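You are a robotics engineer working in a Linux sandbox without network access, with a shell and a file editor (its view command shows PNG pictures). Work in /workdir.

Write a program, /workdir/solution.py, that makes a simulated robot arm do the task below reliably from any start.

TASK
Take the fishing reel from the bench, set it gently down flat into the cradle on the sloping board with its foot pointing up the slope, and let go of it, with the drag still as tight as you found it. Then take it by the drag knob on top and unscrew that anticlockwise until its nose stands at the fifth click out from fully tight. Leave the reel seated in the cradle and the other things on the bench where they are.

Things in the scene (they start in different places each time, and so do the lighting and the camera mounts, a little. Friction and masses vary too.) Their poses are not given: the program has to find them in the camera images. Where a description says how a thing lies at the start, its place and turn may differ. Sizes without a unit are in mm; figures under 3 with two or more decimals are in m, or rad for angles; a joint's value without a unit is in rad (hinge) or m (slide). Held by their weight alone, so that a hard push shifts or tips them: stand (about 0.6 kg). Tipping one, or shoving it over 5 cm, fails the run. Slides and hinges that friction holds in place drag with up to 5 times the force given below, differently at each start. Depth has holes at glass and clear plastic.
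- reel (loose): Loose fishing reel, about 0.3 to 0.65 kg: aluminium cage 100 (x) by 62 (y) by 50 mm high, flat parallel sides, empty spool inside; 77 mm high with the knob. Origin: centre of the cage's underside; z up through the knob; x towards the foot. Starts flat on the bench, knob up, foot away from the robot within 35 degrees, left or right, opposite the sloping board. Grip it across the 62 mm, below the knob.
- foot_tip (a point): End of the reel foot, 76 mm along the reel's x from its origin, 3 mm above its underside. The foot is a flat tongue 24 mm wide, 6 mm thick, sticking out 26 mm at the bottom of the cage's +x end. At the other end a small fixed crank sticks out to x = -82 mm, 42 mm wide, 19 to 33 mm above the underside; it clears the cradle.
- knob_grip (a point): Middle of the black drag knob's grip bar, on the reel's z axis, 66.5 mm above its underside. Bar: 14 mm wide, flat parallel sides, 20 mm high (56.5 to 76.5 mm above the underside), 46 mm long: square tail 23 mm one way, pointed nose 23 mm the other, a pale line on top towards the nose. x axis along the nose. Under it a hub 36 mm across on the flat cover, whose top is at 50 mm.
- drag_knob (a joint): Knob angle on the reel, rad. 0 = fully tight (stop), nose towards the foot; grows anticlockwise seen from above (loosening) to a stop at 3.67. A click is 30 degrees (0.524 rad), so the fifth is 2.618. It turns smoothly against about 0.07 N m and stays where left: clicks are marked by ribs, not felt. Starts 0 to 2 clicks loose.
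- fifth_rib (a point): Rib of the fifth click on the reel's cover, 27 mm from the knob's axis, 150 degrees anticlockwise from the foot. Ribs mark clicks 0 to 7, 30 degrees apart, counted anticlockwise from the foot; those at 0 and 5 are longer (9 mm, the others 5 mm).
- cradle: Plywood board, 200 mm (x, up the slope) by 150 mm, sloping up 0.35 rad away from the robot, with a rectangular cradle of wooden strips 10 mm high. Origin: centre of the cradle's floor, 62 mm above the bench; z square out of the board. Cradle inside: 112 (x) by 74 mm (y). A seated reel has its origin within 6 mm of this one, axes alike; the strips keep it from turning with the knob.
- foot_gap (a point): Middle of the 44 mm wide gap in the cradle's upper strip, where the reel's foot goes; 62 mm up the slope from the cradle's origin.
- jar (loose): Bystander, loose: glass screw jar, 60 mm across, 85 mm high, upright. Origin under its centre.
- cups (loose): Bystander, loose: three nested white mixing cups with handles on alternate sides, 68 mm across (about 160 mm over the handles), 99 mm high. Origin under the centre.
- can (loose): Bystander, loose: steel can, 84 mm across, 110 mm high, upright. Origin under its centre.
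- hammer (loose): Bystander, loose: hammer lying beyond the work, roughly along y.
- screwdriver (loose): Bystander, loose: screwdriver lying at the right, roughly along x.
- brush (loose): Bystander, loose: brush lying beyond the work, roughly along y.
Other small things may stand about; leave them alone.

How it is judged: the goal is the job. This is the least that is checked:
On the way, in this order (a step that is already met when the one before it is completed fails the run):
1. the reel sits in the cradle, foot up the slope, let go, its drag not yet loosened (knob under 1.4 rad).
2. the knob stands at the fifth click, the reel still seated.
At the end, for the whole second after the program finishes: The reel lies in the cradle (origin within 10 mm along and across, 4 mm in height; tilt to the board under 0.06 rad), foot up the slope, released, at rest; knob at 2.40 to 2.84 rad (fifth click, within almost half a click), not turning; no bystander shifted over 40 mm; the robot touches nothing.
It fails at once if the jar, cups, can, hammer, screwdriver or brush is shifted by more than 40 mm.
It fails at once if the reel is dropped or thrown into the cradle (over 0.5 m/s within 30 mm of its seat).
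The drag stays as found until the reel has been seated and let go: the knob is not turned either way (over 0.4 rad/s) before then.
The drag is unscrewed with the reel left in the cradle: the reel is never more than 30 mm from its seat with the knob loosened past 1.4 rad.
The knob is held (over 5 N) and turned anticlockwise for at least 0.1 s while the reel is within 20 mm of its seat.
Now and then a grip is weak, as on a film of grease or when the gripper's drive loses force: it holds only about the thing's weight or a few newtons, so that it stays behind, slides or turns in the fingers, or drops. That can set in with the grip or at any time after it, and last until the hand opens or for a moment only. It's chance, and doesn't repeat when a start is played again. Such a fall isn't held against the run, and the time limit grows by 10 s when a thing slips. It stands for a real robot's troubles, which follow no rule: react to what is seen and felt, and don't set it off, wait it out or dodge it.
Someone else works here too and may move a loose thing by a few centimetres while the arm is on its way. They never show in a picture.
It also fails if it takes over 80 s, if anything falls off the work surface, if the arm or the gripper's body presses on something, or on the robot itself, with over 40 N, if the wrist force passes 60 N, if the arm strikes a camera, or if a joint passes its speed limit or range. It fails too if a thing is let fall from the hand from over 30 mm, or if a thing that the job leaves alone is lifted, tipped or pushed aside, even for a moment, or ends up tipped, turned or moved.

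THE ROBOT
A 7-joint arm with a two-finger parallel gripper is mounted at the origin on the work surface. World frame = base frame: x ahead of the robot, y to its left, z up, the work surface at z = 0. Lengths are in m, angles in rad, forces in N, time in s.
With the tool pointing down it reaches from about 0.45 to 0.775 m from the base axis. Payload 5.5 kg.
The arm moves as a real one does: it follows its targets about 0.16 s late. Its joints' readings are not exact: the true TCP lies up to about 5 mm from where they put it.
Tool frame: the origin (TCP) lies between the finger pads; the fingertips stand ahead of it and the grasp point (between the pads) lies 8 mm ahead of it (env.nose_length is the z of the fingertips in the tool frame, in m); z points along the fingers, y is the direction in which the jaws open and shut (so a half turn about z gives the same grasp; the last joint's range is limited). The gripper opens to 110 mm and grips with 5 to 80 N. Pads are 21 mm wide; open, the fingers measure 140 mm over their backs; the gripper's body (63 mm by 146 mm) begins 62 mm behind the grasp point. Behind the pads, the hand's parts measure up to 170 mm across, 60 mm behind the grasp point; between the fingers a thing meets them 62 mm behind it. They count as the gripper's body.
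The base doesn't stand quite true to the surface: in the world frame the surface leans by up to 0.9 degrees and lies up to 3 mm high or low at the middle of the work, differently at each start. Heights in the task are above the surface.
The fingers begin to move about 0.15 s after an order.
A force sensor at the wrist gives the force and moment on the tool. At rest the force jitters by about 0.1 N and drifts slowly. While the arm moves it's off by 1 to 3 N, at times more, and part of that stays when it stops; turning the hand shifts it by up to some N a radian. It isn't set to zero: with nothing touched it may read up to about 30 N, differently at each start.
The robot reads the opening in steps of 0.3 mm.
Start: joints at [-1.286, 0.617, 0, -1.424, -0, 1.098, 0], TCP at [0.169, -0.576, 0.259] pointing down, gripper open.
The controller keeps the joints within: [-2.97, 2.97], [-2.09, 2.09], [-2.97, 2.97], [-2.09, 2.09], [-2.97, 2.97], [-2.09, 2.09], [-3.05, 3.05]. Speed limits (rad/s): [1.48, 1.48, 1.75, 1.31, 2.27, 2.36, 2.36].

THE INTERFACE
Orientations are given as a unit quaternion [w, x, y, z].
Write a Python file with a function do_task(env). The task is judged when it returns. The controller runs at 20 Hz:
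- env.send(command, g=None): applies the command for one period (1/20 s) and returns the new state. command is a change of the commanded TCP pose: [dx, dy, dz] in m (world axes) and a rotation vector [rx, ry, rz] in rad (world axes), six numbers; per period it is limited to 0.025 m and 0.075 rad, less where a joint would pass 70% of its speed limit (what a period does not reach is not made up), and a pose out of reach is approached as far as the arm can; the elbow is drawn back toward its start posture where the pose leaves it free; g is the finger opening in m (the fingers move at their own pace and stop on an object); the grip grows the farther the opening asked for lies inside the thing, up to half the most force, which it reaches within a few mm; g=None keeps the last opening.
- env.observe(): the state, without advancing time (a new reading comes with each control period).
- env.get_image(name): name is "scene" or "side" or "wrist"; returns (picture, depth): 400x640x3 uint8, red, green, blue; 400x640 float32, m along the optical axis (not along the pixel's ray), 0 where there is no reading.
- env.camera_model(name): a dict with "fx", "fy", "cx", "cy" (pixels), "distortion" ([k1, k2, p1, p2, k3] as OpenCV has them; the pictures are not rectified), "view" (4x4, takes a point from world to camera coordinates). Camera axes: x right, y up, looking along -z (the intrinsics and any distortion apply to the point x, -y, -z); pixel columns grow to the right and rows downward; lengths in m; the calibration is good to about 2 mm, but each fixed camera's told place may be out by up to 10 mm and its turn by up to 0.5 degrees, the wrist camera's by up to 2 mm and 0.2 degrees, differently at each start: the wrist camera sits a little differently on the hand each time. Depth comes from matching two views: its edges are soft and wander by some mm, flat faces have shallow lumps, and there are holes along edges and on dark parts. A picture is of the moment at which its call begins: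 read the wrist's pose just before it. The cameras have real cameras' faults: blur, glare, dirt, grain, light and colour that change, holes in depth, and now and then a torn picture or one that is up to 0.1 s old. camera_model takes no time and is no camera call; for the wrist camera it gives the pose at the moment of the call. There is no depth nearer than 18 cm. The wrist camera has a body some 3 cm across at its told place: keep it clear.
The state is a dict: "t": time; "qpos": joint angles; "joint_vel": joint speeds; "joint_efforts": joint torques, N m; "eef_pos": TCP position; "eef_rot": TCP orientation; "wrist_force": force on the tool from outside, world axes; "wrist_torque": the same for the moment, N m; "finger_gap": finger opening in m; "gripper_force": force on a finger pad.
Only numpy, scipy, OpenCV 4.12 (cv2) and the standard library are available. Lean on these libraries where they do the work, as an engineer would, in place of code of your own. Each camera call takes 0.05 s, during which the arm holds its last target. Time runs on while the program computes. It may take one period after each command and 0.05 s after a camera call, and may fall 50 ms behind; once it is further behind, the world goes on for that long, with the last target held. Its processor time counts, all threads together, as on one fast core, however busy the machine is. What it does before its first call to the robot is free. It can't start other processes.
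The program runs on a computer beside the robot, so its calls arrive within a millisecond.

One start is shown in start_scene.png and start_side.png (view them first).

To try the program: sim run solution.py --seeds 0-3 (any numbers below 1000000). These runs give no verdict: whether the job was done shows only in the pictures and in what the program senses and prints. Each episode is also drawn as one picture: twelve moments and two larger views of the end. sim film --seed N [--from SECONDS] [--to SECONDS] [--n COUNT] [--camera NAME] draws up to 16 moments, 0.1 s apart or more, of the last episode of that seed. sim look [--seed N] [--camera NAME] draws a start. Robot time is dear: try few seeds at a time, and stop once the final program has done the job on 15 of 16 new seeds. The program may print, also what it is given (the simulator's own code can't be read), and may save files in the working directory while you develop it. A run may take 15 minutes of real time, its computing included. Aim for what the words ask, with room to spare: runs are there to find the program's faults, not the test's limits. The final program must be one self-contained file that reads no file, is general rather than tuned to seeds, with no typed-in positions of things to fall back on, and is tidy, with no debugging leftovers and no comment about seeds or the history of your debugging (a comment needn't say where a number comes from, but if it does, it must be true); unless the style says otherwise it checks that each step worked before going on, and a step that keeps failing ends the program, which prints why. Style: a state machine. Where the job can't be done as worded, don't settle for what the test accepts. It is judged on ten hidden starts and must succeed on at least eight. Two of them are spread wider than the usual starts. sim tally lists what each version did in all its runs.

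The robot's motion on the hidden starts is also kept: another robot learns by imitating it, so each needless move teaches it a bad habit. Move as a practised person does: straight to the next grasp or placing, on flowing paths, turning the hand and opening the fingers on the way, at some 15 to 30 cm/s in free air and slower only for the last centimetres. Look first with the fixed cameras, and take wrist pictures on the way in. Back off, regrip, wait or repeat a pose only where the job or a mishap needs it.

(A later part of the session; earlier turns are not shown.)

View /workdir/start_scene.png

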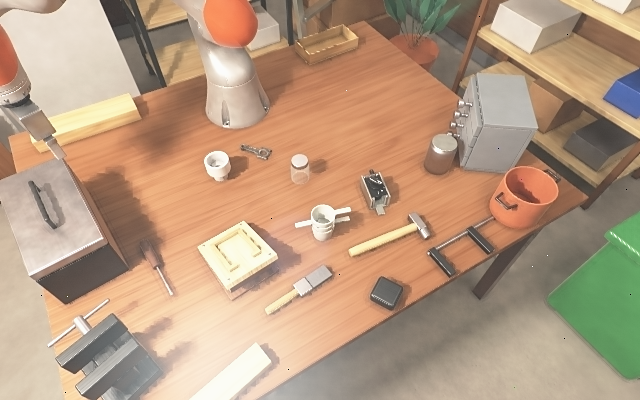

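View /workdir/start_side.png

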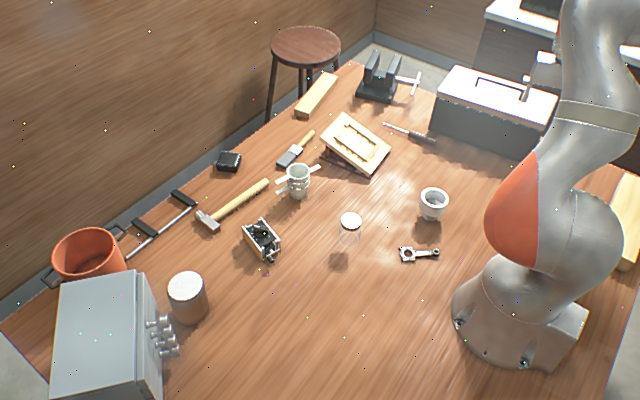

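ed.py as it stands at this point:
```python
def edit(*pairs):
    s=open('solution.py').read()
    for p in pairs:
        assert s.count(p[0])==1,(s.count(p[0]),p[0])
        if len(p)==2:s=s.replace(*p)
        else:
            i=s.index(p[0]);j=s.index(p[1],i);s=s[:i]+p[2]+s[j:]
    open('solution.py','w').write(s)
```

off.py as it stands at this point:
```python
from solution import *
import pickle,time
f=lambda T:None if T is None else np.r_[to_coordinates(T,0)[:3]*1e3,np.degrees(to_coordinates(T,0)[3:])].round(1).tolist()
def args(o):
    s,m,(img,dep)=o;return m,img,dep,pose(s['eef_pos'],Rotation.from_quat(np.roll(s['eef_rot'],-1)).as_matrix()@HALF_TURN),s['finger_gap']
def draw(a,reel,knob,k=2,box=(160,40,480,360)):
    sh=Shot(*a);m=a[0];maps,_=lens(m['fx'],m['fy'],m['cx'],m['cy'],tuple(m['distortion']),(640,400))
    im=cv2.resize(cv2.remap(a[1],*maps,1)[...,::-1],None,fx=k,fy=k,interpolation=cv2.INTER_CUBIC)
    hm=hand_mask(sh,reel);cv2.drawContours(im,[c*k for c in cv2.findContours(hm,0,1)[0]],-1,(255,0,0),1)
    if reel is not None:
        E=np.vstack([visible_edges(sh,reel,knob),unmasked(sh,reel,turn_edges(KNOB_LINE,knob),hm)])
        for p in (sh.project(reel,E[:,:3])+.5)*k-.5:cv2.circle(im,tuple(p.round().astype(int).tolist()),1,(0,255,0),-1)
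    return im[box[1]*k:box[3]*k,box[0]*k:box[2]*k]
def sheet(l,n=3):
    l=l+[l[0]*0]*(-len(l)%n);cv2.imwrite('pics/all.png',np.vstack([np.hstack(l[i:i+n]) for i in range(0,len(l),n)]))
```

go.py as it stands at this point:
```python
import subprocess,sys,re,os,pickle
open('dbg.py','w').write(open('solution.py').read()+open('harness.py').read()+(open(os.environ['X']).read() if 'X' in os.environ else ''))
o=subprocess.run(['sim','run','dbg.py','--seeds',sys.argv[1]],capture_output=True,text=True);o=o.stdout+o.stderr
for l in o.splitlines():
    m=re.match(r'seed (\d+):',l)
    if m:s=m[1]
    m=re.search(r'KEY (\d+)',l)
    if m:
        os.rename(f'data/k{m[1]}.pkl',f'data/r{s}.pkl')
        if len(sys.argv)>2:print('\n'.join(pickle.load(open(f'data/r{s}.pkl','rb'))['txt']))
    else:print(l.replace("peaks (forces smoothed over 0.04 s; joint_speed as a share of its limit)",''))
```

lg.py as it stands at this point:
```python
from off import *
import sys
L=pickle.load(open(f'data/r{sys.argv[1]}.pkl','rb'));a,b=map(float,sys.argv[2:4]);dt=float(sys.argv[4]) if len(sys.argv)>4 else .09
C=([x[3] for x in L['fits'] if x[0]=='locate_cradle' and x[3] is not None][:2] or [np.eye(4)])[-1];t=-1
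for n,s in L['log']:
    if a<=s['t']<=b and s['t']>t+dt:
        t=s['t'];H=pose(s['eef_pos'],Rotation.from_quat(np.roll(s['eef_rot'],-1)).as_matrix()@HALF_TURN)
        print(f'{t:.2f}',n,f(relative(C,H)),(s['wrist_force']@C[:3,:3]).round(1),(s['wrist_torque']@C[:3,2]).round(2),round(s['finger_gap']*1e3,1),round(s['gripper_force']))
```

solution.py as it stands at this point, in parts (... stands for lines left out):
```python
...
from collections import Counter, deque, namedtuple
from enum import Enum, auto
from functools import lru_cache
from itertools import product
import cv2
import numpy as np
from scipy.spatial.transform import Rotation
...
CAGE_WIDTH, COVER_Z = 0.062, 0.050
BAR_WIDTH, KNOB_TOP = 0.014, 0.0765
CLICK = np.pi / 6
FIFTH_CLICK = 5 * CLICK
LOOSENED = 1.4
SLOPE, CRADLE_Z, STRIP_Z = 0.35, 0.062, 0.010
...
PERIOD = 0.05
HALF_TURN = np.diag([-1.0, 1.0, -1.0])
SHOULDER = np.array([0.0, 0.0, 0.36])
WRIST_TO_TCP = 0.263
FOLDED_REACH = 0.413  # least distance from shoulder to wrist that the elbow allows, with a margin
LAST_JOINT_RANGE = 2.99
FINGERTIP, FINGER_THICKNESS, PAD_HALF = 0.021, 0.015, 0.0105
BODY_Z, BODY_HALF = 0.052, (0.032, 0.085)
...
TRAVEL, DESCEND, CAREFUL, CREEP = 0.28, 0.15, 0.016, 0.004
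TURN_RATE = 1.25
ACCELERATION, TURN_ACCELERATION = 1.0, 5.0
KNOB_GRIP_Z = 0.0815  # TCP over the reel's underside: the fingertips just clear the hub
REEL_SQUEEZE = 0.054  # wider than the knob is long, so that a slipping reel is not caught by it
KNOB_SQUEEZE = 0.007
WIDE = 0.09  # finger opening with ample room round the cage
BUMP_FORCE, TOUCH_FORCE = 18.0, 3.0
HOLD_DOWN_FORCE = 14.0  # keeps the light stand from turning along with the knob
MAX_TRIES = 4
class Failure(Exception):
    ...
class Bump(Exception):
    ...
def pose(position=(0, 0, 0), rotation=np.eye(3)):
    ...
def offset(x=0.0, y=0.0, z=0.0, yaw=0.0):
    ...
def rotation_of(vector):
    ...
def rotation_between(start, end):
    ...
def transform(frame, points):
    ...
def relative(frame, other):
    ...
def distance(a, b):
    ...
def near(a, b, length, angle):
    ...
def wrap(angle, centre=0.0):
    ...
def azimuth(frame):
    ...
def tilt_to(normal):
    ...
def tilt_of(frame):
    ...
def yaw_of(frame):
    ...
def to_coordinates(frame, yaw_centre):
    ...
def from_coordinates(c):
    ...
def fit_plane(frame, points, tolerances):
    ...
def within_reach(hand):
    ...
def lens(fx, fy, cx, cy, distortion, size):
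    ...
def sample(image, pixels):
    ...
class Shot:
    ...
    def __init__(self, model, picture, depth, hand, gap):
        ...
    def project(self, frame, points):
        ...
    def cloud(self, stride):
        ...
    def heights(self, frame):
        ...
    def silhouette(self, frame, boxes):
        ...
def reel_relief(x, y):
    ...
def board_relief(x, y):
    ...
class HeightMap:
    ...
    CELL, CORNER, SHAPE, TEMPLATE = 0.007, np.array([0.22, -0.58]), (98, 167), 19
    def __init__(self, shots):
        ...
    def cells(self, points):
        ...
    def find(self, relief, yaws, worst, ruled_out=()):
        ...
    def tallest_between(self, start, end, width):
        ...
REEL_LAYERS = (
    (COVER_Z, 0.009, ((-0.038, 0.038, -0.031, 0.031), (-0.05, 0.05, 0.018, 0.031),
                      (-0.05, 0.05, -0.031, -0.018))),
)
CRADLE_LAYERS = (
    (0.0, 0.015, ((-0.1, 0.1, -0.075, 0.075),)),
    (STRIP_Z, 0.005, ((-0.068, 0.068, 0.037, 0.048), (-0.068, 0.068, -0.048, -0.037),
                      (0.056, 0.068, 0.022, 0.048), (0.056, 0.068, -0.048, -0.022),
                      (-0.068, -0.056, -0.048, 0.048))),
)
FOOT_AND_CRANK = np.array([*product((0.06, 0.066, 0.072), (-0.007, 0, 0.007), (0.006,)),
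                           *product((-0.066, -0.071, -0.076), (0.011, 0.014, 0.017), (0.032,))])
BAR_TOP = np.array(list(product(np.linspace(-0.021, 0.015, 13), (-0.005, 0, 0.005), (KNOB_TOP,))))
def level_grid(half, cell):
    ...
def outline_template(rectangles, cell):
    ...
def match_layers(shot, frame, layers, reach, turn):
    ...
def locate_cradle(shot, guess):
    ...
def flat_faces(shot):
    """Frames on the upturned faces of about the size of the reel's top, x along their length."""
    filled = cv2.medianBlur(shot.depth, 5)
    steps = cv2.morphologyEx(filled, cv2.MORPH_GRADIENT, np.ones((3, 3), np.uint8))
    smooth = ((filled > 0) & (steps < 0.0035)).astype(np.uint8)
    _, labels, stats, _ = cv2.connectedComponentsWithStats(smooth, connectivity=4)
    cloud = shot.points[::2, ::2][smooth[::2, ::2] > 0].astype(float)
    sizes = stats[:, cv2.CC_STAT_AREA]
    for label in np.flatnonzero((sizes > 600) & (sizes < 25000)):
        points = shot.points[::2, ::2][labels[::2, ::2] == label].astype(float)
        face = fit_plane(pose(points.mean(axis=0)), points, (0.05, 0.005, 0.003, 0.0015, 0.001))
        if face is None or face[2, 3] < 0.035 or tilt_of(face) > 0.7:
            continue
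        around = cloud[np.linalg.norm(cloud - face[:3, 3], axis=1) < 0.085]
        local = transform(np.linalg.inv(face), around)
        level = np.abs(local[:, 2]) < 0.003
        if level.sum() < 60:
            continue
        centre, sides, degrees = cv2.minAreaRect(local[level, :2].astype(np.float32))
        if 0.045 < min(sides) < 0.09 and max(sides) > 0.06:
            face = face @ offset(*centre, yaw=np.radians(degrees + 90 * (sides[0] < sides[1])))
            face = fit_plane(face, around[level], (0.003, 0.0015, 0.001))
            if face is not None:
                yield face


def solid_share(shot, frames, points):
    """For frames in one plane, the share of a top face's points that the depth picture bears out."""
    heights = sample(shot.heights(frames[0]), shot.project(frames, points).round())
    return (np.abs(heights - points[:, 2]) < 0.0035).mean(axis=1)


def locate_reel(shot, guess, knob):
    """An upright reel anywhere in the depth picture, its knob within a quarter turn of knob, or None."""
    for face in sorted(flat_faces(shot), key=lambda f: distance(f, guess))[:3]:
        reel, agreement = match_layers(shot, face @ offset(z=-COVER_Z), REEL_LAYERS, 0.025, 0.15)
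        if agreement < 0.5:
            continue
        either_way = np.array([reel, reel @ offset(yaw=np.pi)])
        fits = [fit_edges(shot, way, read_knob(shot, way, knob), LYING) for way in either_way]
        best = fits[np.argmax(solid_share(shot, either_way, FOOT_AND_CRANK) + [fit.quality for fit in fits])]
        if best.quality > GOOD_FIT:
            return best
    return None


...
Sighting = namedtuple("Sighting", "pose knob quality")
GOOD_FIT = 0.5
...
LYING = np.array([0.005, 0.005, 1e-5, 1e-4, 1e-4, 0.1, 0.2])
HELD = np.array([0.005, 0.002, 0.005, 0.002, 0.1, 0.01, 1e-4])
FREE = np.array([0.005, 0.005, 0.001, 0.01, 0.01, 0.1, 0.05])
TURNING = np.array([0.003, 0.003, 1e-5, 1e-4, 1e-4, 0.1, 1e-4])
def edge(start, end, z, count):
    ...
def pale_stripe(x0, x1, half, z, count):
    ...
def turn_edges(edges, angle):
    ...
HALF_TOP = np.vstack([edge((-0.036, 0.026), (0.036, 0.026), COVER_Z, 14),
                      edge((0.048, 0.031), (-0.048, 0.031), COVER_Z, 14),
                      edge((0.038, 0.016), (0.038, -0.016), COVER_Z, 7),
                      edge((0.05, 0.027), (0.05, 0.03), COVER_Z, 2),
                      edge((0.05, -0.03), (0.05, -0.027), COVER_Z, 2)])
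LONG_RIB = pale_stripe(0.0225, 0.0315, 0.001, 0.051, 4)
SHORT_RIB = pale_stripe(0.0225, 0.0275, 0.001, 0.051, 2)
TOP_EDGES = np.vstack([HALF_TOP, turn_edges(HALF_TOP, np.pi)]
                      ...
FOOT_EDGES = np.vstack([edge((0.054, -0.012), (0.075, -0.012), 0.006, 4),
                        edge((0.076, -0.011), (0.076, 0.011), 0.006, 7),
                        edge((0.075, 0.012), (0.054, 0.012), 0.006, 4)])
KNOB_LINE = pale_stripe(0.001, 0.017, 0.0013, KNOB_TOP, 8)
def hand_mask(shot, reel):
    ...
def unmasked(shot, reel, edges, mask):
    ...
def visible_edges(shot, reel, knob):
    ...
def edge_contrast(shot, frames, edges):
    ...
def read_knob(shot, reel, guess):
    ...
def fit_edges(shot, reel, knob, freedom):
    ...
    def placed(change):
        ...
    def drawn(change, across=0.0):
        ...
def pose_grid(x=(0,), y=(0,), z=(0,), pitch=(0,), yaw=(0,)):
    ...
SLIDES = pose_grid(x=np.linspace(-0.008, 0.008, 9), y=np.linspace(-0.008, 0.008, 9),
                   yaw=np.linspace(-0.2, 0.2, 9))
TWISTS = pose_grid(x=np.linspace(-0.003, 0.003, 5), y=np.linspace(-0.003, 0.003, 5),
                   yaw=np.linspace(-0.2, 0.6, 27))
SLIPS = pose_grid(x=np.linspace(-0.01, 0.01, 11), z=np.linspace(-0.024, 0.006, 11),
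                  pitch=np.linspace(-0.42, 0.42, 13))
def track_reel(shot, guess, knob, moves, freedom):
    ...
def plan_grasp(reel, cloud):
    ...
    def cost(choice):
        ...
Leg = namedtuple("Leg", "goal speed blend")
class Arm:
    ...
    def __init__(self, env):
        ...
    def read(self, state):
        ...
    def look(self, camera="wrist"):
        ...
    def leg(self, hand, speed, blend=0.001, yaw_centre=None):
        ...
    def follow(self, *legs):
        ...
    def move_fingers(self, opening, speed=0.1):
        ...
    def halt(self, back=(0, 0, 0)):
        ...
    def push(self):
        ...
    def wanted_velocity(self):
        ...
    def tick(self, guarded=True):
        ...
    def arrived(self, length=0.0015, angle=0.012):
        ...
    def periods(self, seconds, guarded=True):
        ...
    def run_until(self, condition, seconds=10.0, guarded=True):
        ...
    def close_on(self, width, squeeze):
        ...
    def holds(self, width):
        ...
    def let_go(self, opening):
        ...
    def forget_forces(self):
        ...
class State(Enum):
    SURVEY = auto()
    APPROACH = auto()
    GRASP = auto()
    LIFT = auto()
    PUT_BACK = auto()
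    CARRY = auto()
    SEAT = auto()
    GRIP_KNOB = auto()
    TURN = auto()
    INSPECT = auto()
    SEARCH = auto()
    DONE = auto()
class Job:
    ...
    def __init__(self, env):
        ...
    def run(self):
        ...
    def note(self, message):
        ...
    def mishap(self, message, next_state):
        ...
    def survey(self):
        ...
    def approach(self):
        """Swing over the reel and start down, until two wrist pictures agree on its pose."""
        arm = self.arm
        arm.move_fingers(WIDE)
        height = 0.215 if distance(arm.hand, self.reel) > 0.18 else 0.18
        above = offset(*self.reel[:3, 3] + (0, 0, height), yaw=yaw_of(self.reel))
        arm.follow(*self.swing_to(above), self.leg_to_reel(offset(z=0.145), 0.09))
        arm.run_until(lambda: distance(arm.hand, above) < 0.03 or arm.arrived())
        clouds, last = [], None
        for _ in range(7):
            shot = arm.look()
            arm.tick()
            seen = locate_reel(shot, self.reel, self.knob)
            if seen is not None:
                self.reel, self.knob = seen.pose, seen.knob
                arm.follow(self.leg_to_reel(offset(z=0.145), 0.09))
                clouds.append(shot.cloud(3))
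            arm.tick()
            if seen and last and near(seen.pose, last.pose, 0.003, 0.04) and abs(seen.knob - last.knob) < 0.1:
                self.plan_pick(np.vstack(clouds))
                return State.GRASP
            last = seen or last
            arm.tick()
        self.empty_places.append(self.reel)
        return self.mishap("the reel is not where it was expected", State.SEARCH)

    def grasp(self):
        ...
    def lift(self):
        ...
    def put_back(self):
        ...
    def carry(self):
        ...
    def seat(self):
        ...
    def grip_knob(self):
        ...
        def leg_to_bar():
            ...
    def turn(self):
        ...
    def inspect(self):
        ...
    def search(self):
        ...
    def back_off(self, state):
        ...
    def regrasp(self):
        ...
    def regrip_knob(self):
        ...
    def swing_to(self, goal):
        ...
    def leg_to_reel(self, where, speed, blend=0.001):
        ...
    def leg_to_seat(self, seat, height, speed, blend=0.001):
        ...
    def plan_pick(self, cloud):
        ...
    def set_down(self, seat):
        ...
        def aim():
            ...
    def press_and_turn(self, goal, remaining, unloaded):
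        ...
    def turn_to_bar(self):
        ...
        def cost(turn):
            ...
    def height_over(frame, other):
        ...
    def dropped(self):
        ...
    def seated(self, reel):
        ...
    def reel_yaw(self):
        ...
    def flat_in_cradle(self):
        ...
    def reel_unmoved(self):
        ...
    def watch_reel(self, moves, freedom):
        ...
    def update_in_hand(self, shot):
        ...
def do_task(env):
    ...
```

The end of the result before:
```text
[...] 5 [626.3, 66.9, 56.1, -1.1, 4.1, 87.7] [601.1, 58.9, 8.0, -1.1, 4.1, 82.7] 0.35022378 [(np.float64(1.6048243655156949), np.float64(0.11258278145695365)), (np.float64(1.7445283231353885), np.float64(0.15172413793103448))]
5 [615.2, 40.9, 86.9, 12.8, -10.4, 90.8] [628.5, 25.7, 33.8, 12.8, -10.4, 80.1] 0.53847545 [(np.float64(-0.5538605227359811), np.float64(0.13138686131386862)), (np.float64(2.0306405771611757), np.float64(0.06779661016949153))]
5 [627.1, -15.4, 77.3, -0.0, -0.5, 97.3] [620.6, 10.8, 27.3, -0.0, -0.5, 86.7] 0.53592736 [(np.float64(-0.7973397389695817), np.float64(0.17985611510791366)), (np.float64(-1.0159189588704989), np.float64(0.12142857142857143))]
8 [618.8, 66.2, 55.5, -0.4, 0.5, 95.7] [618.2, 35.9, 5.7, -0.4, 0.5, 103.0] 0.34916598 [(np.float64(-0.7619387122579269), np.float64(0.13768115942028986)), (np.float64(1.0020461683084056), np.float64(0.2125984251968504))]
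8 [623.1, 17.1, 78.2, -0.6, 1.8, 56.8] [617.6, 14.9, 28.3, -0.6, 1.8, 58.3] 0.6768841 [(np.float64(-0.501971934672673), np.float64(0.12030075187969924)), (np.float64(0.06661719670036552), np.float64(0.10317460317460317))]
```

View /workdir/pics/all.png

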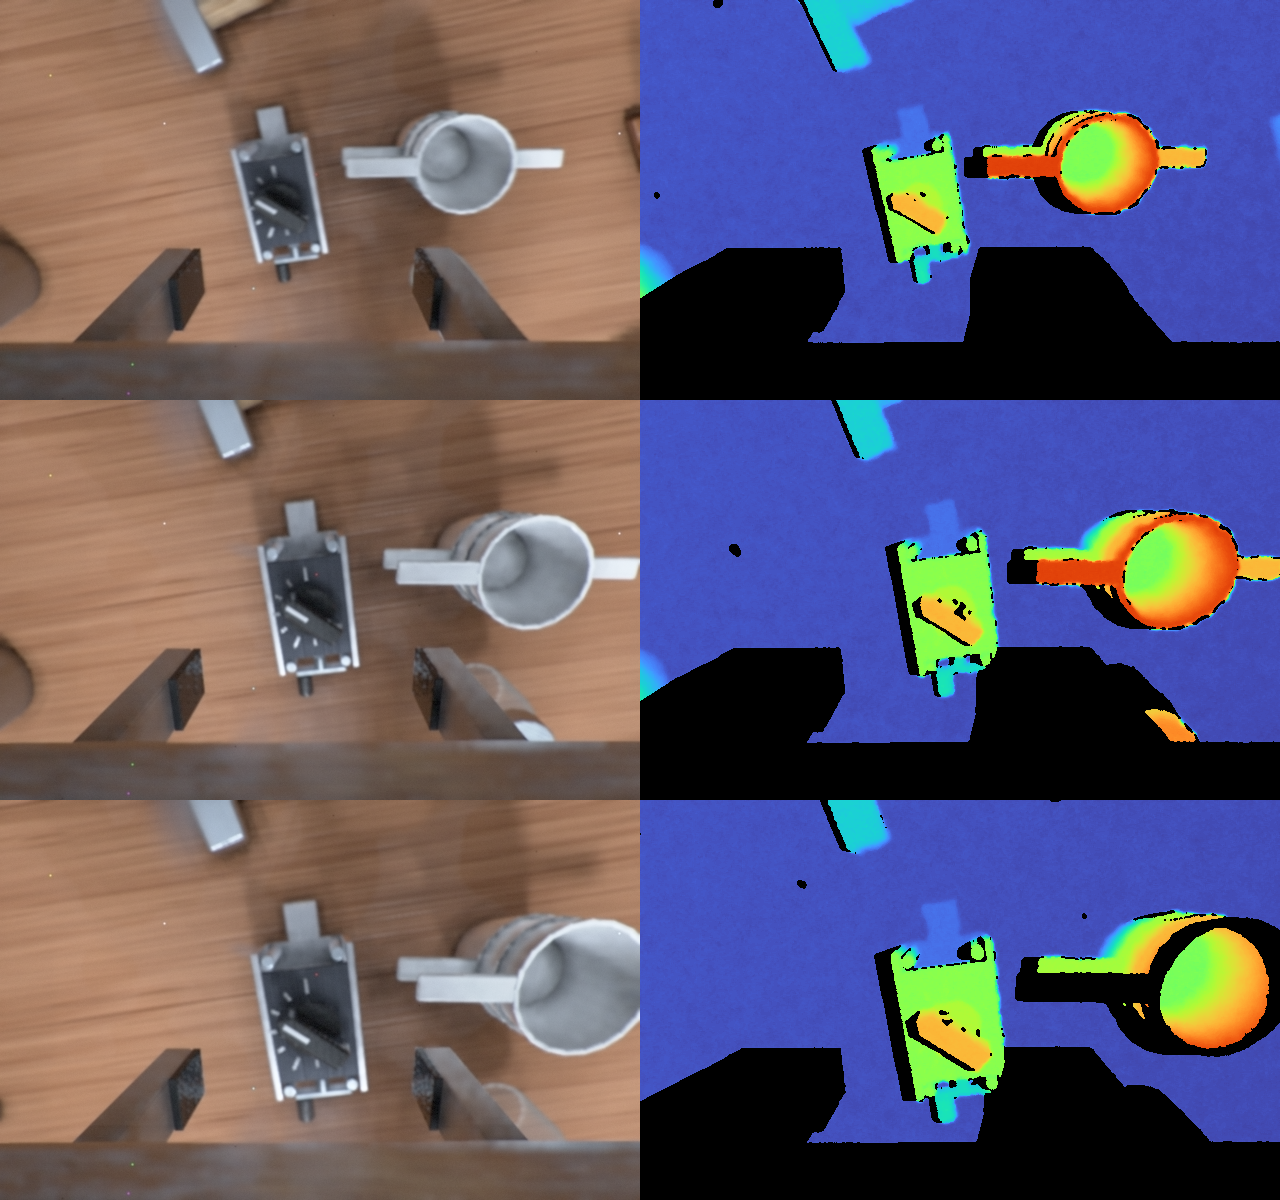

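```bash
cd /workdir; cat > e7.py <<'E'
from ed import edit
edit(
('    cloud = shot.points[::2, ::2][smooth','\n\ndef solid_share','''    grid, labels, sizes = shot.points[::2, ::2].astype(float), labels[::2, ::2], stats[:, cv2.CC_STAT_AREA]
    for label in np.flatnonzero((sizes > 600) & (sizes < 25000)):
        points = grid[labels == label]
        face = fit_plane(pose(points.mean(axis=0)), points, (0.05, 0.005, 0.003, 0.0015, 0.001))
        if face is None or face[2, 3] < 0.03 or tilt_of(face) > 0.7:
            continue
        # Holes may have split the face, so add what is level with it and all but touches it.
        level = np.abs(shot.heights(face)[::2, ::2]) < 0.003
        bridged = cv2.morphologyEx(level.astype(np.uint8), cv2.MORPH_CLOSE, np.ones((3, 3), np.uint8))
        patches = cv2.connectedComponents(cv2.medianBlur(bridged, 3))[1]
        points = grid[level & (patches == 1 + np.argmax(np.bincount(patches[labels == label], minlength=2)[1:]))]
        face = fit_plane(face, points, (0.003, 0.0015, 0.001))
        if face is None:
            continue
        centre, sides, degrees = cv2.minAreaRect(transform(np.linalg.inv(face), points)[:, :2].astype(np.float32))
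        if 0.04 < min(sides) < 0.14 and 0.055 < max(sides) < 0.18:
            yield face @ offset(*centre, yaw=np.radians(degrees + 90 * (sides[0] < sides[1])))
'''),
('''    for face in sorted(flat_faces(shot), key=lambda f: distance(f, guess))[:3]:
        reel, agreement = match_layers(shot, face @ offset(z=-COVER_Z), REEL_LAYERS, 0.025, 0.15)
''','''    faces = sorted(flat_faces(shot), key=lambda face: distance(face, guess @ offset(z=COVER_Z)))[:3]
    # A face that runs into a neighbour says little about place and turn: the nearest also gets a wide search.
    searches = [(face, 0.025, 0.15) for face in faces] + [(face, 0.045, np.pi / 2) for face in faces[:1]]
    for face, reach, turn in searches:
        reel, agreement = match_layers(shot, face @ offset(z=-COVER_Z), REEL_LAYERS, reach, turn)
'''))
E
python3 e7.py; cat > t5.py <<'E'
from off import *
import glob
for fn in sorted(glob.glob('data/r*.pkl')):
    L=pickle.load(open(fn,'rb'));o=[];cl=[]
    for name,n,a,r in L['fits']:
        if name!='locate_reel':continue
        sh=Shot(*L['shots'][n]);t=time.process_time();x=locate_reel(sh,a[0],r[1] if r else .5);t=time.process_time()-t
        o.append((x and round(float(x[2]),2),r and x and bool(near(x[0],r[0],.0015,.02)),int(t*1e3)))
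        if n<4 and x:
            cl.append(sh.cloud(3));R=x[0]
    g=plan_grasp(R,np.vstack(cl));print(fn,g[0][:3,3],g[1],o)
    if '107' in fn:
        P=transform(np.linalg.inv(R),np.vstack(cl));P=P[(abs(P[:,1])>.04)&(abs(P[:,1])<.085)&(abs(P[:,0])<.06)&(P[:,2]>.012)];print(np.percentile(P,[0,5,95,100],axis=0).round(3))
E
OMP_NUM_THREADS=1 python3 t5.py; python3 go.py 107 v | head -22;  python3 lg.py 107 4.3 7 .14; sim film --seed 107 --from 4.5 --to 7.8 --n 12 --camera wrist
```

```text
data/r0.pkl [0.    0.    0.041] 0.09 [(0.69, True, 49), (0.85, True, 45), (0.87, True, 58)]
data/r10.pkl [-0.008  0.     0.041] 0.09 [(0.91, True, 52), (0.92, True, 56), (0.88, True, 67)]
data/r107.pkl [0.    0.    0.056] 0.09 [(0.93, None, 51), (0.95, None, 53), (0.95, None, 57), (0.94, None, 61), (0.95, None, 53), (0.95, None, 65), (0.95, None, 59), (0.96, None, 50)]
[[ 0.001 -0.085  0.013]
 [ 0.022 -0.083  0.052]
 [ 0.035 -0.057  0.099]
 [ 0.038 -0.054  0.1  ]]
data/r11.pkl [0.    0.    0.041] 0.09 [(0.86, True, 53), (0.91, True, 44), (0.87, True, 65)]
data/r12.pkl [0.    0.    0.041] 0.09 [(0.93, True, 39), (0.94, True, 32), (0.94, True, 52)]
data/r13.pkl [0.    0.    0.041] 0.09 [(0.9, True, 46), (0.9, True, 46), (0.92, True, 53), (0.92, True, 50), (0.87, True, 47), (0.9, True, 61)]
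data/r14.pkl [0.    0.    0.041] 0.09 [(0.95, True, 47), (0.96, True, 42), (0.92, True, 41)]
data/r15.pkl [0.    0.    0.041] 0.09 [(0.91, True, 54), (0.93, True, 55), (0.79, True, 45)]
data/r16.pkl [0.    0.    0.041] 0.09 [(0.92, True, 39), (0.93, True, 44), (0.94, True, 52), (0.95, True, 47), (0.93, True, 43), (0.96, True, 43), (0.92, True, 49), (0.9, True, 59)]
data/r17.pkl [0.    0.    0.041] 0.09 [(0.84, True, 45), (0.86, True, 57), (0.85, True, 66)]
data/r4.pkl [0.    0.    0.041] 0.09 [(0.89, True, 57), (0.95, True, 52), (0.92, True, 71)]
data/r5.pkl [0.    0.    0.041] 0.09 [(0.95, True, 47), (0.92, True, 45), (0.85, True, 55)]
data/r6.pkl [0.    0.    0.041] 0.09 [(0.9, True, 45), (0.92, True, 49), (0.91, True, 58), (0.93, True, 60), (0.9, True, 63), (0.88, True, 59)]
data/r7.pkl [0.    0.    0.041] 0.09 [(0.93, True, 60), (0.95, True, 51), (0.92, True, 60)]
data/r8.pkl [0.    0.    0.041] 0.09 [(0.98, True, 45), (0.97, True, 44), (0.98, True, 48), (0.89, True, 63)]
data/r9.pkl [0.    0.    0.041] 0.09 [(0.78, True, 50), (0.93, True, 49), (0.86, True, 66)]
seed 107: ran (18.78 s, 0.13 s of it while the program computed)
  : {'wrist_N': 18.74, 'joint_speed': 0.52}
  printed:
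     17.4 s  done: the reel is seated and its knob stands at 2.59 rad
0.00 survey q=[-1.29  0.62 -0.   -1.42 -0.    1.1   0.  ] F=[-0.7  1.5  1.9]
0.05 approach q=[-1.29  0.62  0.   -1.42 -0.    1.1   0.  ] F=[-0.7  1.5  2. ] [612.0, 148.0, 0.0, -0.0, 0.0, -8.6] [549.0, -272.0, 62.0, 5.9, -19.2, 17.2]
   3.77 #2 locate_reel ('w', [604.1, 150.2, 1.4, 0.3, -0.1, -0.8], 0.86, 0.94) 46ms
   3.97 #3 locate_reel ('w', [604.0, 150.5, 1.2, 0.4, -0.1, -1.3], 0.87, 0.95) 52ms
4.02 grasp q=[ 0.11  0.75  0.19 -1.37 -0.15  1.04  0.47] F=[0.7 5.4 2.9] [0.0, 0.0, 56.0, -0.0, 0.0, 0.0] 0.09
   4.57 #4 track_reel ('w', [602.9, 150.1, 0.3, 0.2, 0.2, -1.4], 0.87, 0.95) 8ms
   4.82 #5 track_reel ('w', [602.8, 149.8, 0.5, -0.0, 0.5, -1.3], 0.89, 0.95) 11ms
   5.67 #6 track_reel ('w', [603.4, 151.3, 1.2, 0.4, -0.1, -1.5], 0.86, 0.88) 7ms
5.67 lift q=[ 0.17  0.95  0.11 -1.42 -0.12  0.78  0.34] F=[0.4 5.  2.5]
   5.97 #7 track_reel ('hand', [-0.8, 0.7, -56.3, -0.1, 0.2, -0.1], 0.86, 0.88) 8ms
   6.37 #8 track_reel ('hand', [-0.9, 0.6, -56.4, -0.0, 0.1, -0.0], 0.86, 0.88) 8ms
6.37 carry q=[ 0.18  0.87  0.09 -1.42 -0.09  0.85  0.32] F=[-0.1  5.7 -3.4]
   8.47 #9 track_reel ('hand', [-1.7, 1.1, -56.6, -0.0, 0.8, -0.1], 0.86, 0.77) 28ms
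   8.57 #9 locate_cradle [542.8, -265.0, 65.7, 5.6, -19.2, 17.0] 43ms
   8.67 #10 track_reel ('hand', [-1.6, 1.1, -56.6, -0.0, 0.8, -0.1], 0.86, 0.72) 20ms
   8.77 #10 locate_cradle [542.7, -265.0, 65.7, 5.6, -19.2, 17.0] 54ms
8.77 seat q=[-0.85  0.59  0.28 -1.75  0.21  0.62 -1.09] F=[-0.5  6.4 -1.5]
   9.12 #11 track_reel ('hand', [-1.6, 1.1, -56.5, -0.0, 0.9, -0.1], 0.86, 0.7) 36ms
4.32 grasp [206.3, 375.7, 35.4, 0.4, 19.9, -21.2] [3.2 5.3 1.2] 0.24 89.9 0
4.47 grasp [197.2, 377.6, 15.3, 0.5, 19.8, -19.4] [2.5 4.6 1.8] 0.22 89.9 0
4.67 grasp [186.9, 378.5, -11.3, 0.6, 19.8, -18.8] [ 2.9  4.7 -0.4] 0.21 89.9 0
4.82 grasp [181.0, 378.8, -27.8, 0.6, 19.8, -18.6] [3.  5.  1.9] 0.21 89.9 0
4.97 grasp [174.7, 379.1, -44.5, 0.6, 19.8, -18.5] [3.7 4.9 1.9] 0.21 89.9 0
5.12 grasp [169.4, 379.3, -58.9, 0.6, 19.8, -18.4] [2.7 5.6 0. ] 0.24 89.9 0
5.27 grasp [166.8, 379.4, -65.8, 0.6, 19.8, -18.4] [2.9 5.4 0.9] 0.23 89.9 0
5.42 grasp [166.2, 379.4, -67.5, 0.6, 19.8, -18.4] [2.6 5.2 1. ] 0.23 82.4 0
5.57 grasp [166.1, 379.4, -67.8, 0.6, 19.8, -18.4] [2.5 5.3 1.1] 0.22 67.7 0
5.77 lift [166.1, 379.4, -67.9, 0.6, 19.8, -18.4] [ 2.7  4.5 -0.2] 0.28 61.8 40
5.92 lift [167.2, 379.4, -64.2, 0.6, 19.8, -18.4] [ 1.8  5.2 -4.4] 0.21 61.8 40
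6.07 lift [170.4, 379.4, -56.1, 0.6, 19.8, -18.4] [ 1.6  5.3 -2.7] 0.21 61.8 40
6.22 lift [173.6, 379.3, -46.6, 0.6, 19.8, -18.4] [ 0.3  4.6 -5.2] 0.22 61.8 40
6.37 lift [182.7, 379.2, -21.9, 0.6, 19.8, -18.4] [ 0.4  5.5 -3.7] 0.23 61.8 40
6.52 carry [194.1, 379.0, 8.1, 0.6, 19.8, -18.4] [ 1.   5.8 -4.2] 0.23 61.8 40
6.67 carry [202.1, 375.3, 36.7, 0.6, 19.6, -18.2] [ 3.   7.5 -2.9] 0.18 61.8 40
6.82 carry [201.4, 359.7, 61.2, 0.6, 18.8, -17.4] [ 3.3  7.3 -1. ] 0.16 61.8 40
6.97 carry [188.9, 331.0, 75.8, 0.6, 17.3, -16.0] [ 0.7  5.  -3. ] 0.21 61.8 40
picture: /workdir/pics/part_1_107.png
```

View /workdir/pics/part_1_107.png

```bash
cd /workdir; sed -n '/^class Job/,$p' solution.py
```

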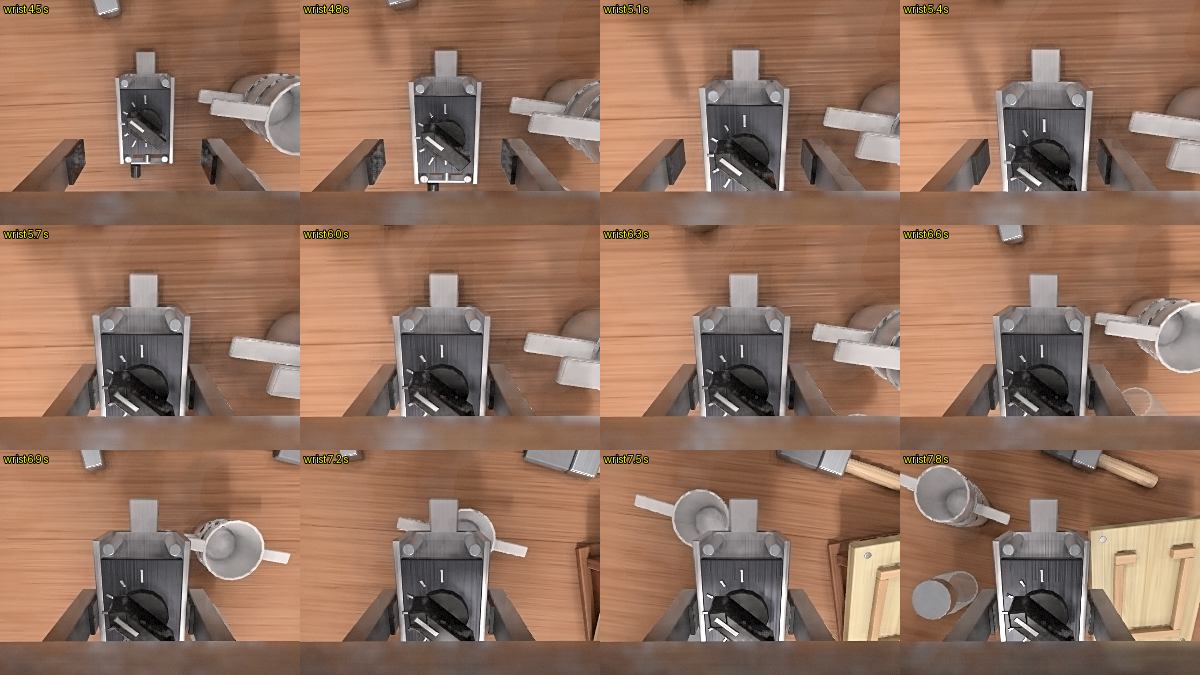

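```text
class Job:
    """The state machine: each state is the method of its name, and returns the next state."""

    def __init__(self, env):
        self.arm = Arm(env)
        self.bench = None  # height map
        self.reel = None  # where the reel was last known to lie
        self.cradle = None
        self.knob = CLICK  # the middle of the range it starts in, until it has been seen
        self.grasp_pose, self.grasp_opening = None, WIDE
        self.in_hand = None  # the held reel's pose in the hand's frame
        self.picked_from = None
        self.slipped = False
        self.empty_places = []  # where the wrist camera looked for the reel in vain

    def run(self):
        state, visits = State.SURVEY, Counter()
        while state is not State.DONE:
            visits[state] += 1
            if visits[state] > MAX_TRIES:
                raise Failure(f"step {state.name} was tried {MAX_TRIES} times without finishing the job")
            try:
                state = getattr(self, state.name.lower())()
            except Bump:
                state = self.back_off(state)
        self.note(f"done: the reel is seated and its knob stands at {self.knob:.2f} rad")

    def note(self, message):
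        print(f"{self.arm.time:5.1f} s  {message}")

    def mishap(self, message, next_state):
        self.note(message)
        return next_state

    # States, in their usual order.

    def survey(self):
        """Find the reel and the board roughly with the fixed cameras."""
        self.bench = HeightMap([self.arm.look("scene"), self.arm.look("side")])
        board = self.bench.find(board_relief, np.linspace(-0.7, 0.7, 15), 0.028)
        self.reel = self.bench.find(reel_relief, np.linspace(-1.05, 1.05, 15), 0.022)
        if board is None or self.reel is None:
            return self.mishap("the fixed cameras do not show both reel and board", State.SURVEY)
        self.cradle = board @ pose((0, 0, CRADLE_Z), rotation_of((0, -SLOPE, 0)))
        return State.APPROACH

    def approach(self):
        """Swing over the reel and start down, until two wrist pictures agree on its pose."""
        arm = self.arm
        arm.move_fingers(WIDE)
        height = 0.215 if distance(arm.hand, self.reel) > 0.18 else 0.18
        above = offset(*self.reel[:3, 3] + (0, 0, height), yaw=yaw_of(self.reel))
        arm.follow(*self.swing_to(above), self.leg_to_reel(offset(z=0.145), 0.09))
        arm.run_until(lambda: distance(arm.hand, above) < 0.03 or arm.arrived())
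        clouds, last = [], None
        for _ in range(7):
            shot = arm.look()
            arm.tick()
            seen = locate_reel(shot, self.reel, self.knob)
            if seen is not None:
                self.reel, self.knob = seen.pose, seen.knob
                arm.follow(self.leg_to_reel(offset(z=0.145), 0.09))
                clouds.append(shot.cloud(3))
            arm.tick()
            if seen and last and near(seen.pose, last.pose, 0.003, 0.04) and abs(seen.knob - last.knob) < 0.1:
                self.plan_pick(np.vstack(clouds))
                return State.GRASP
            last = seen or last
            arm.tick()
        self.empty_places.append(self.reel)
        return self.mishap("the reel is not where it was expected", State.SEARCH)

    def grasp(self):
        """Go down round the cage, watching that it is still there, and close."""
        arm = self.arm
        lined_up = offset(z=0.14 - self.grasp_pose[2, 3]) @ self.grasp_pose
        legs = [self.leg_to_reel(lined_up, DESCEND, 0.008)] if self.height_over(self.reel, arm.sent) > 0.14 else []
        arm.follow(*legs, self.leg_to_reel(self.grasp_pose, DESCEND))
        arm.move_fingers(self.grasp_opening)
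        for height in (0.13, 0.1):
            arm.run_until(lambda: self.height_over(self.reel, arm.hand) < height)
            if not any(self.reel_unmoved() for _ in range(2)):
                arm.halt()
                return self.mishap("the reel has been moved", State.APPROACH)
        arm.run_until(lambda: arm.arrived(0.008, 0.03))
        if not arm.close_on(CAGE_WIDTH, REEL_SQUEEZE):
            self.note("no firm grip on the cage")
            return self.regrasp()
        self.watch_reel(SLIDES, LYING)
        self.picked_from, self.in_hand = self.reel, relative(arm.hand, self.reel)
        self.slipped = False
        return State.LIFT

    def lift(self):
        """Start up and over towards the cradle, and see that the reel comes along."""
        arm, gripped, start = self.arm, self.in_hand, self.arm.hand
        clear = max(self.bench.tallest_between(self.reel, self.cradle, 0.18), 0.1) + 0.045
        raised = offset(z=max(clear - self.reel[2, 3], 0.07)) @ start
        hover = max((clear - self.cradle[2, 3]) / np.cos(SLOPE), 0.105)
        arm.follow(arm.leg(offset(z=0.02) @ start, 0.07), arm.leg(raised, TRAVEL, 0.045),
                   self.leg_to_seat(self.cradle, hover, TRAVEL, 0.025), self.leg_to_seat(self.cradle, 0.055, 0.07))
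        for height in (0.006, 0.045):
            arm.run_until(lambda: distance(arm.hand, start) > height or not arm.holds(CAGE_WIDTH), 2)
            self.update_in_hand(arm.look())
            if not (arm.holds(CAGE_WIDTH) and near(self.in_hand, gripped, 0.004, 0.08)):
                arm.follow()
                return self.mishap("the reel slips as it is lifted", State.PUT_BACK)
        return State.CARRY

    def put_back(self):
        """Set a badly held reel down where it came from, to take it afresh."""
        arm = self.arm
        arm.run_until(lambda: arm.still_periods > 0 and distance(arm.hand, arm.sent) < 0.003, 0.6)
        self.update_in_hand(arm.look())
        if not self.dropped() and self.height_over(self.picked_from, arm.hand @ self.in_hand) > 0.003:
            self.set_down(self.picked_from)
        self.reel = self.picked_from
        return self.regrasp()

    def carry(self):
        """Come in over the cradle, until two wrist pictures agree on its pose."""
        arm = self.arm
        arm.run_until(lambda: len(arm.route) == 1 or self.dropped())
        arm.run_until(self.dropped, 0.2)
        last = None
        for _ in range(8):
            if self.dropped():
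                arm.follow()
                self.reel = arm.hand @ self.in_hand
                return self.mishap("the reel has slipped out of the hand", State.SEARCH)
            shot = arm.look()
            self.update_in_hand(shot)
            arm.tick()
            seen = locate_cradle(shot, self.cradle)
            if seen is not None:
                self.cradle = seen
                if last is not None and near(seen, last, 0.0025, 0.03):
                    return State.SEAT
                last = seen
                arm.follow(self.leg_to_seat(self.cradle, 0.055, 0.07))
            arm.run_until(self.dropped, 0.1)
        self.note("the wrist camera does not find the cradle")
        arm.follow(self.leg_to_seat(self.cradle @ offset(x=-0.06), 0.15, DESCEND))
        arm.run_until(lambda: arm.arrived(0.01, 0.05))
        return State.CARRY

    def seat(self):
        """Lower the reel into the cradle and let go."""
        # A little below the middle, the reel has less far to slide once it is let go.
        landed = self.set_down(self.cradle @ offset(x=-0.0025))
        self.arm.let_go(0.078)
        if not (landed and self.seated(self.reel)):
            return self.mishap("the reel may not have reached its seat", State.INSPECT)
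        return State.GRIP_KNOB

    def grip_knob(self):
        """Rise off the cage, turn the jaws in line with the knob's bar and close on it."""
        arm = self.arm
        turn = self.turn_to_bar()
        yaw_centre = arm.target[5] + turn
        half_turns = yaw_of(relative(self.reel, arm.hand)) + turn - self.knob

        def leg_to_bar():
            # Where the held reel appeared shows how far the camera is off the middle of the jaws.
            grip = (self.flat_in_cradle() @ offset(z=KNOB_GRIP_Z, yaw=self.knob + half_turns)
                    @ offset(y=-self.in_hand[1, 3]))
            # A hand that has to lean dips one fingertip towards the hub.
            dip = 0.022 * tilt_of(relative(grip, within_reach(grip)))
            return arm.leg(grip @ offset(z=dip), DESCEND, yaw_centre=yaw_centre)

        rise = KNOB_GRIP_Z - self.height_over(self.reel, arm.hand)
        if rise > 0.005:
            arm.follow(arm.leg(pose(rise * self.cradle[:3, 2]) @ arm.hand, DESCEND))
            arm.run_until(lambda: self.height_over(self.reel, arm.sent) > COVER_Z + FINGERTIP + 0.002)
        arm.follow(leg_to_bar())
        arm.run_until(lambda: arm.arrived(0.005, 0.5))
        arm.move_fingers(0.04, 0.15)
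        arm.run_until(lambda: arm.arrived(0.003, 0.06))
        if not (self.watch_reel(SLIDES, FREE) and self.seated(self.reel)):
            return self.mishap("the reel does not look seated", State.INSPECT)
        arm.follow(leg_to_bar())
        arm.run_until(lambda: arm.arrived(0.006, 0.15))
        if not arm.close_on(BAR_WIDTH, KNOB_SQUEEZE):
            self.note("no firm grip on the knob")
            return self.regrip_knob()
        return State.TURN

    def turn(self):
        """Unscrew the knob, watching the reel, which may turn along until it meets the strips."""
        arm = self.arm
        goal, unloaded = arm.route[-1].goal.copy(), np.median(arm.forces, axis=0)
        # The hand's yaw for the fifth click, were the reel to lie square in the cradle.
        square = goal[5] + FIFTH_CLICK - self.knob - self.reel_yaw()
        for remaining in (0.8, 0.25, 0.015, 0.015):
            goal[5] = square + self.reel_yaw()
            if not self.press_and_turn(goal, remaining, unloaded):
                self.note("the knob slips or jams in the fingers")
                return self.regrip_knob()
            turned = FIFTH_CLICK + wrap(yaw_of(arm.hand), arm.target[5]) - square
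            self.knob = turned - self.reel_yaw()
            self.watch_reel(TWISTS, TURNING)
            self.knob = turned - self.reel_yaw()
            if abs(self.knob - FIFTH_CLICK) < 0.06 and remaining < 0.06:
                break
        return State.INSPECT

    def inspect(self):
        """Let go, draw back, and judge seat and knob from where the depth picture shows them."""
        arm = self.arm
        arm.let_go(WIDE)
        rise = 0.175 - self.height_over(self.cradle, arm.hand)
        arm.follow(arm.leg(pose(rise * self.cradle[:3, 2]) @ arm.hand, TRAVEL))
        arm.run_until(lambda: arm.arrived(0.002, 0.02))
        verdict = "the reel is not to be seen at the cradle", State.SEARCH
        for _ in range(3):
            shot = arm.look()
            seen, cradle = locate_reel(shot, self.cradle, self.knob), locate_cradle(shot, self.cradle)
            if cradle is not None:
                self.cradle = cradle
            if seen is None:
                continue
            self.reel, self.knob = seen.pose, seen.knob
            if not self.seated(self.reel):
                verdict = "the reel is not seated", State.APPROACH
            elif abs(self.knob - FIFTH_CLICK) > 0.12:
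                verdict = f"the knob stands at {self.knob:.2f} rad", State.GRIP_KNOB
            else:
                return State.DONE
        if verdict[1] is State.APPROACH and self.knob > LOOSENED:
            raise Failure("the reel has left its seat and must not be lifted with the drag loosened")
        return self.mishap(*verdict)

    def search(self):
        """Look for a reel that has fallen or been moved: from above, then with the fixed cameras."""
        arm = self.arm
        arm.move_fingers(WIDE)
        arm.follow(arm.leg(offset(*self.reel[:2, 3], 0.27, yaw_of(arm.hand)), TRAVEL))
        arm.run_until(lambda: arm.arrived(0.005, 0.03))
        seen = locate_reel(arm.look(), self.reel, self.knob)
        if seen is not None:
            self.reel = seen.pose
            return State.APPROACH
        bench = HeightMap([arm.look("scene"), arm.look("side")])
        found = bench.find(reel_relief, np.linspace(-np.pi, np.pi, 36, endpoint=False), 0.022, self.empty_places)
        if found is None:
            return self.mishap("no reel is to be seen lying knob up", State.SEARCH)
        self.reel = found
        return State.APPROACH

    # Recoveries.

    def back_off(self, state):
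        arm = self.arm
        self.note(f"unexpected contact in step {state.name}")
        arm.halt(0.003 * arm.push() / np.linalg.norm(arm.push()))
        holding = state in (State.LIFT, State.PUT_BACK, State.CARRY) and not self.dropped()
        if not holding:
            arm.let_go(max(arm.gap, self.grasp_opening))
        arm.follow(arm.leg(from_coordinates(arm.target) @ offset(z=0.03), DESCEND))
        arm.run_until(lambda: arm.arrived(0.005, 0.05), 2, guarded=False)
        arm.forget_forces()
        if holding:
            self.reel = arm.hand @ self.in_hand
            return State.LIFT
        return State.INSPECT if state in (State.GRIP_KNOB, State.INSPECT) else State.SEARCH

    def regrasp(self):
        self.arm.let_go(self.grasp_opening)
        self.arm.run_until(lambda: self.arm.gap > self.grasp_opening - 0.008, 1)
        return State.GRASP if self.watch_reel(SLIDES, LYING) else State.APPROACH

    def regrip_knob(self):
        self.arm.let_go(0.056)
        self.arm.run_until(lambda: self.arm.gap > 0.05, 1)
        self.reel = self.flat_in_cradle()
        if not self.watch_reel(SLIDES, TURNING):
            return State.INSPECT
        # The bar is still roughly in line with the jaws, and has only been turned forwards.
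        jaws = yaw_of(relative(self.reel, self.arm.hand))
        self.knob = (jaws - self.knob + 0.25) % np.pi + self.knob - 0.25
        self.watch_reel(SLIDES, LYING)
        return State.GRIP_KNOB

    # Paths.

    def swing_to(self, goal):
        """Legs on an arc round the base to a goal, rising first if the hand is low."""
        arm, legs = self.arm, []
        start, end = arm.target.copy(), to_coordinates(goal, azimuth(goal))
        if start[2] < end[2] - 0.05:
            start[2] = end[2]
            legs.append(Leg(start, TRAVEL, 0.05))
        bearings = np.arctan2(start[1], start[0]), azimuth(goal)
        radii = np.hypot(*start[:2]), np.hypot(*end[:2])
        for share in np.linspace(0, 1, int(abs(bearings[1] - bearings[0]) / 0.08) + 2)[1:-1]:
            via = start + share * (end - start)
            bearing, radius = np.interp(share, (0, 1), bearings), np.interp(share, (0, 1), radii)
            via[:3] = radius * np.cos(bearing), radius * np.sin(bearing), start[2] + share ** 3 * (end - start)[2]
            legs.append(Leg(via, TRAVEL, 0.1))
        return legs + [Leg(end, TRAVEL, 0.025)]

    def leg_to_reel(self, where, speed, blend=0.001):
        return self.arm.leg(self.reel @ where, speed, blend, azimuth(self.reel))

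    def leg_to_seat(self, seat, height, speed, blend=0.001):
        """A leg that brings the held reel to a height over a seat."""
        reel = seat @ offset(z=height)
        hand = within_reach(reel @ np.linalg.inv(self.in_hand))
        hand[:3, 3] += reel[:3, 3] - (hand @ self.in_hand)[:3, 3]
        return self.arm.leg(hand, speed, blend, azimuth(seat))

    def plan_pick(self, cloud):
        """Choose the grasp, pitched about the jaws' axis as far as the reach at the cradle needs."""
        grasp, self.grasp_opening = plan_grasp(self.reel, cloud)
        for pitch in np.arange(0, 0.3, 0.02):
            self.grasp_pose = grasp @ pose(rotation=rotation_of((0, pitch, 0)))
            wrist = self.cradle @ offset(z=0.02) @ self.grasp_pose @ offset(z=WRIST_TO_TCP)
            if np.linalg.norm(wrist[:3, 3] - SHOULDER) > FOLDED_REACH + 0.01:
                break

    def set_down(self, seat):
        """Lower the held reel onto a seat until it bears on it; false if it is lost or meets nothing."""
        arm, up = self.arm, seat[:3, 2]
        looks, landed = [0.05, 0.028, 0.015], False

        def aim():
            # A reel that has slipped, or cannot be made out, may touch down sooner than reckoned.
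            stages = ((0.1, DESCEND, 0.01), (0.036, 0.12, 0.003),
                      (STRIP_Z + 0.003, CAREFUL if self.slipped else 0.07, 0.001),
                      (0.003, CAREFUL, 0.0003), (-0.008, CREEP, 0))
            now = self.height_over(seat, from_coordinates(arm.target) @ self.in_hand)
            arm.follow(*(self.leg_to_seat(seat, *stage) for stage in stages if stage[0] < max(now, 0)))

        aim()
        for _ in arm.periods(10, guarded=False):
            self.reel = arm.hand @ self.in_hand
            height = self.height_over(seat, self.reel)
            if arm.push() @ up > (TOUCH_FORCE if height < 0.005 else 2.5 * TOUCH_FORCE):
                landed = True
                break
            if self.dropped() or arm.arrived():
                break
            if not (arm.holds(CAGE_WIDTH) or self.slipped):
                self.slipped = True
                arm.halt()
                aim()
            if looks and height < looks[0]:
                looks.pop(0)
                self.update_in_hand(arm.look())
                aim()
        arm.halt()
        return landed

    def press_and_turn(self, goal, remaining, unloaded):
        """Turn until the goal's yaw is that near; false if the knob slips or jams.

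        The goal's position is adjusted all the while, to press down evenly and give way sideways.
        """
        arm, up = self.arm, self.cradle[:3, 2]
        floor = (self.flat_in_cradle() @ offset(z=KNOB_GRIP_Z - 0.005))[2, 3]
        arm.follow(Leg(goal, DESCEND, 0))
        for _ in arm.periods(5, guarded=False):
            load = arm.force - unloaded
            sideways = load - (load @ up) * up
            goal[:3] += 4e-6 * sideways * max(0, 1 - 12 / (np.linalg.norm(sideways) + 1e-9))
            growth = (arm.forces[-1] - arm.forces[-2]) @ up
            goal[2] = max(floor, goal[2] + 5e-6 * (load @ up - HOLD_DOWN_FORCE) + 2.5e-5 * growth)
            if np.linalg.norm(load) > 42 or not arm.holds(BAR_WIDTH):
                break
            if abs(goal[5] - wrap(yaw_of(arm.hand), arm.target[5])) < remaining:
                return True
        arm.halt()
        return False

    def turn_to_bar(self):
        """The least turn that lines the jaws up with the bar and leaves the last joint room to unscrew."""
        aligned = wrap(self.knob - yaw_of(relative(self.reel, self.arm.hand)))
        joint = self.arm.state["qpos"][6]  # it counts down as the hand turns anticlockwise
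        to_go = FIFTH_CLICK - self.knob + 0.14 - self.reel_yaw()

        def cost(turn):
            furthest = max(abs(joint - turn), abs(joint - turn - to_go))
            return max(furthest, LAST_JOINT_RANGE), abs(turn)

        return min(aligned + np.pi * np.arange(-2, 3), key=cost)

    # Checks.

    @staticmethod
    def height_over(frame, other):
        return relative(frame, other)[2, 3]

    def dropped(self):
        return self.arm.gap < CAGE_WIDTH - 0.005

    def seated(self, reel):
        """True if the reel lies flat on the floor this near the middle, and so inside the strips."""
        local = relative(self.cradle, reel)
        return ((np.abs(local[:3, 3]) < (0.016, 0.016, 0.004)).all()
                and tilt_of(local) < 0.06 and abs(yaw_of(local)) < 0.25)

    def reel_yaw(self):
        return yaw_of(relative(self.cradle, self.reel))

    def flat_in_cradle(self):
        """The reel's pose, laid exactly onto the cradle's floor."""
        return self.cradle @ offset(*relative(self.cradle, self.reel)[:2, 3], yaw=self.reel_yaw())

    def reel_unmoved(self):
        seen = track_reel(self.arm.look(), self.reel, self.knob, SLIDES, FREE)
        return seen is not None and np.linalg.norm(relative(self.reel, seen.pose)[:2, 3]) < 0.005

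    def watch_reel(self, moves, freedom):
        """Update the lying reel's pose from a close picture; false if it cannot be made out."""
        for _ in range(2):
            seen = track_reel(self.arm.look(), self.reel, self.knob, moves, freedom)
            if seen is not None:
                self.reel, self.knob = seen.pose, seen.knob
                return True
        return False

    def update_in_hand(self, shot):
        """Update the held reel's pose in the hand if it has slipped."""
        expected = shot.hand @ self.in_hand
        seen = track_reel(shot, expected, self.knob, SLIPS, HELD)
        if seen is None:
            self.slipped = True
        elif not near(seen.pose, expected, 0.0035, 0.06):
            self.note("the reel has shifted in the fingers")
            self.slipped, self.in_hand = True, relative(shot.hand, seen.pose)


def do_task(env):
    job = Job(env)
    try:
        job.run()
    except Failure as failure:
        job.note(f"giving up: {failure}")
```

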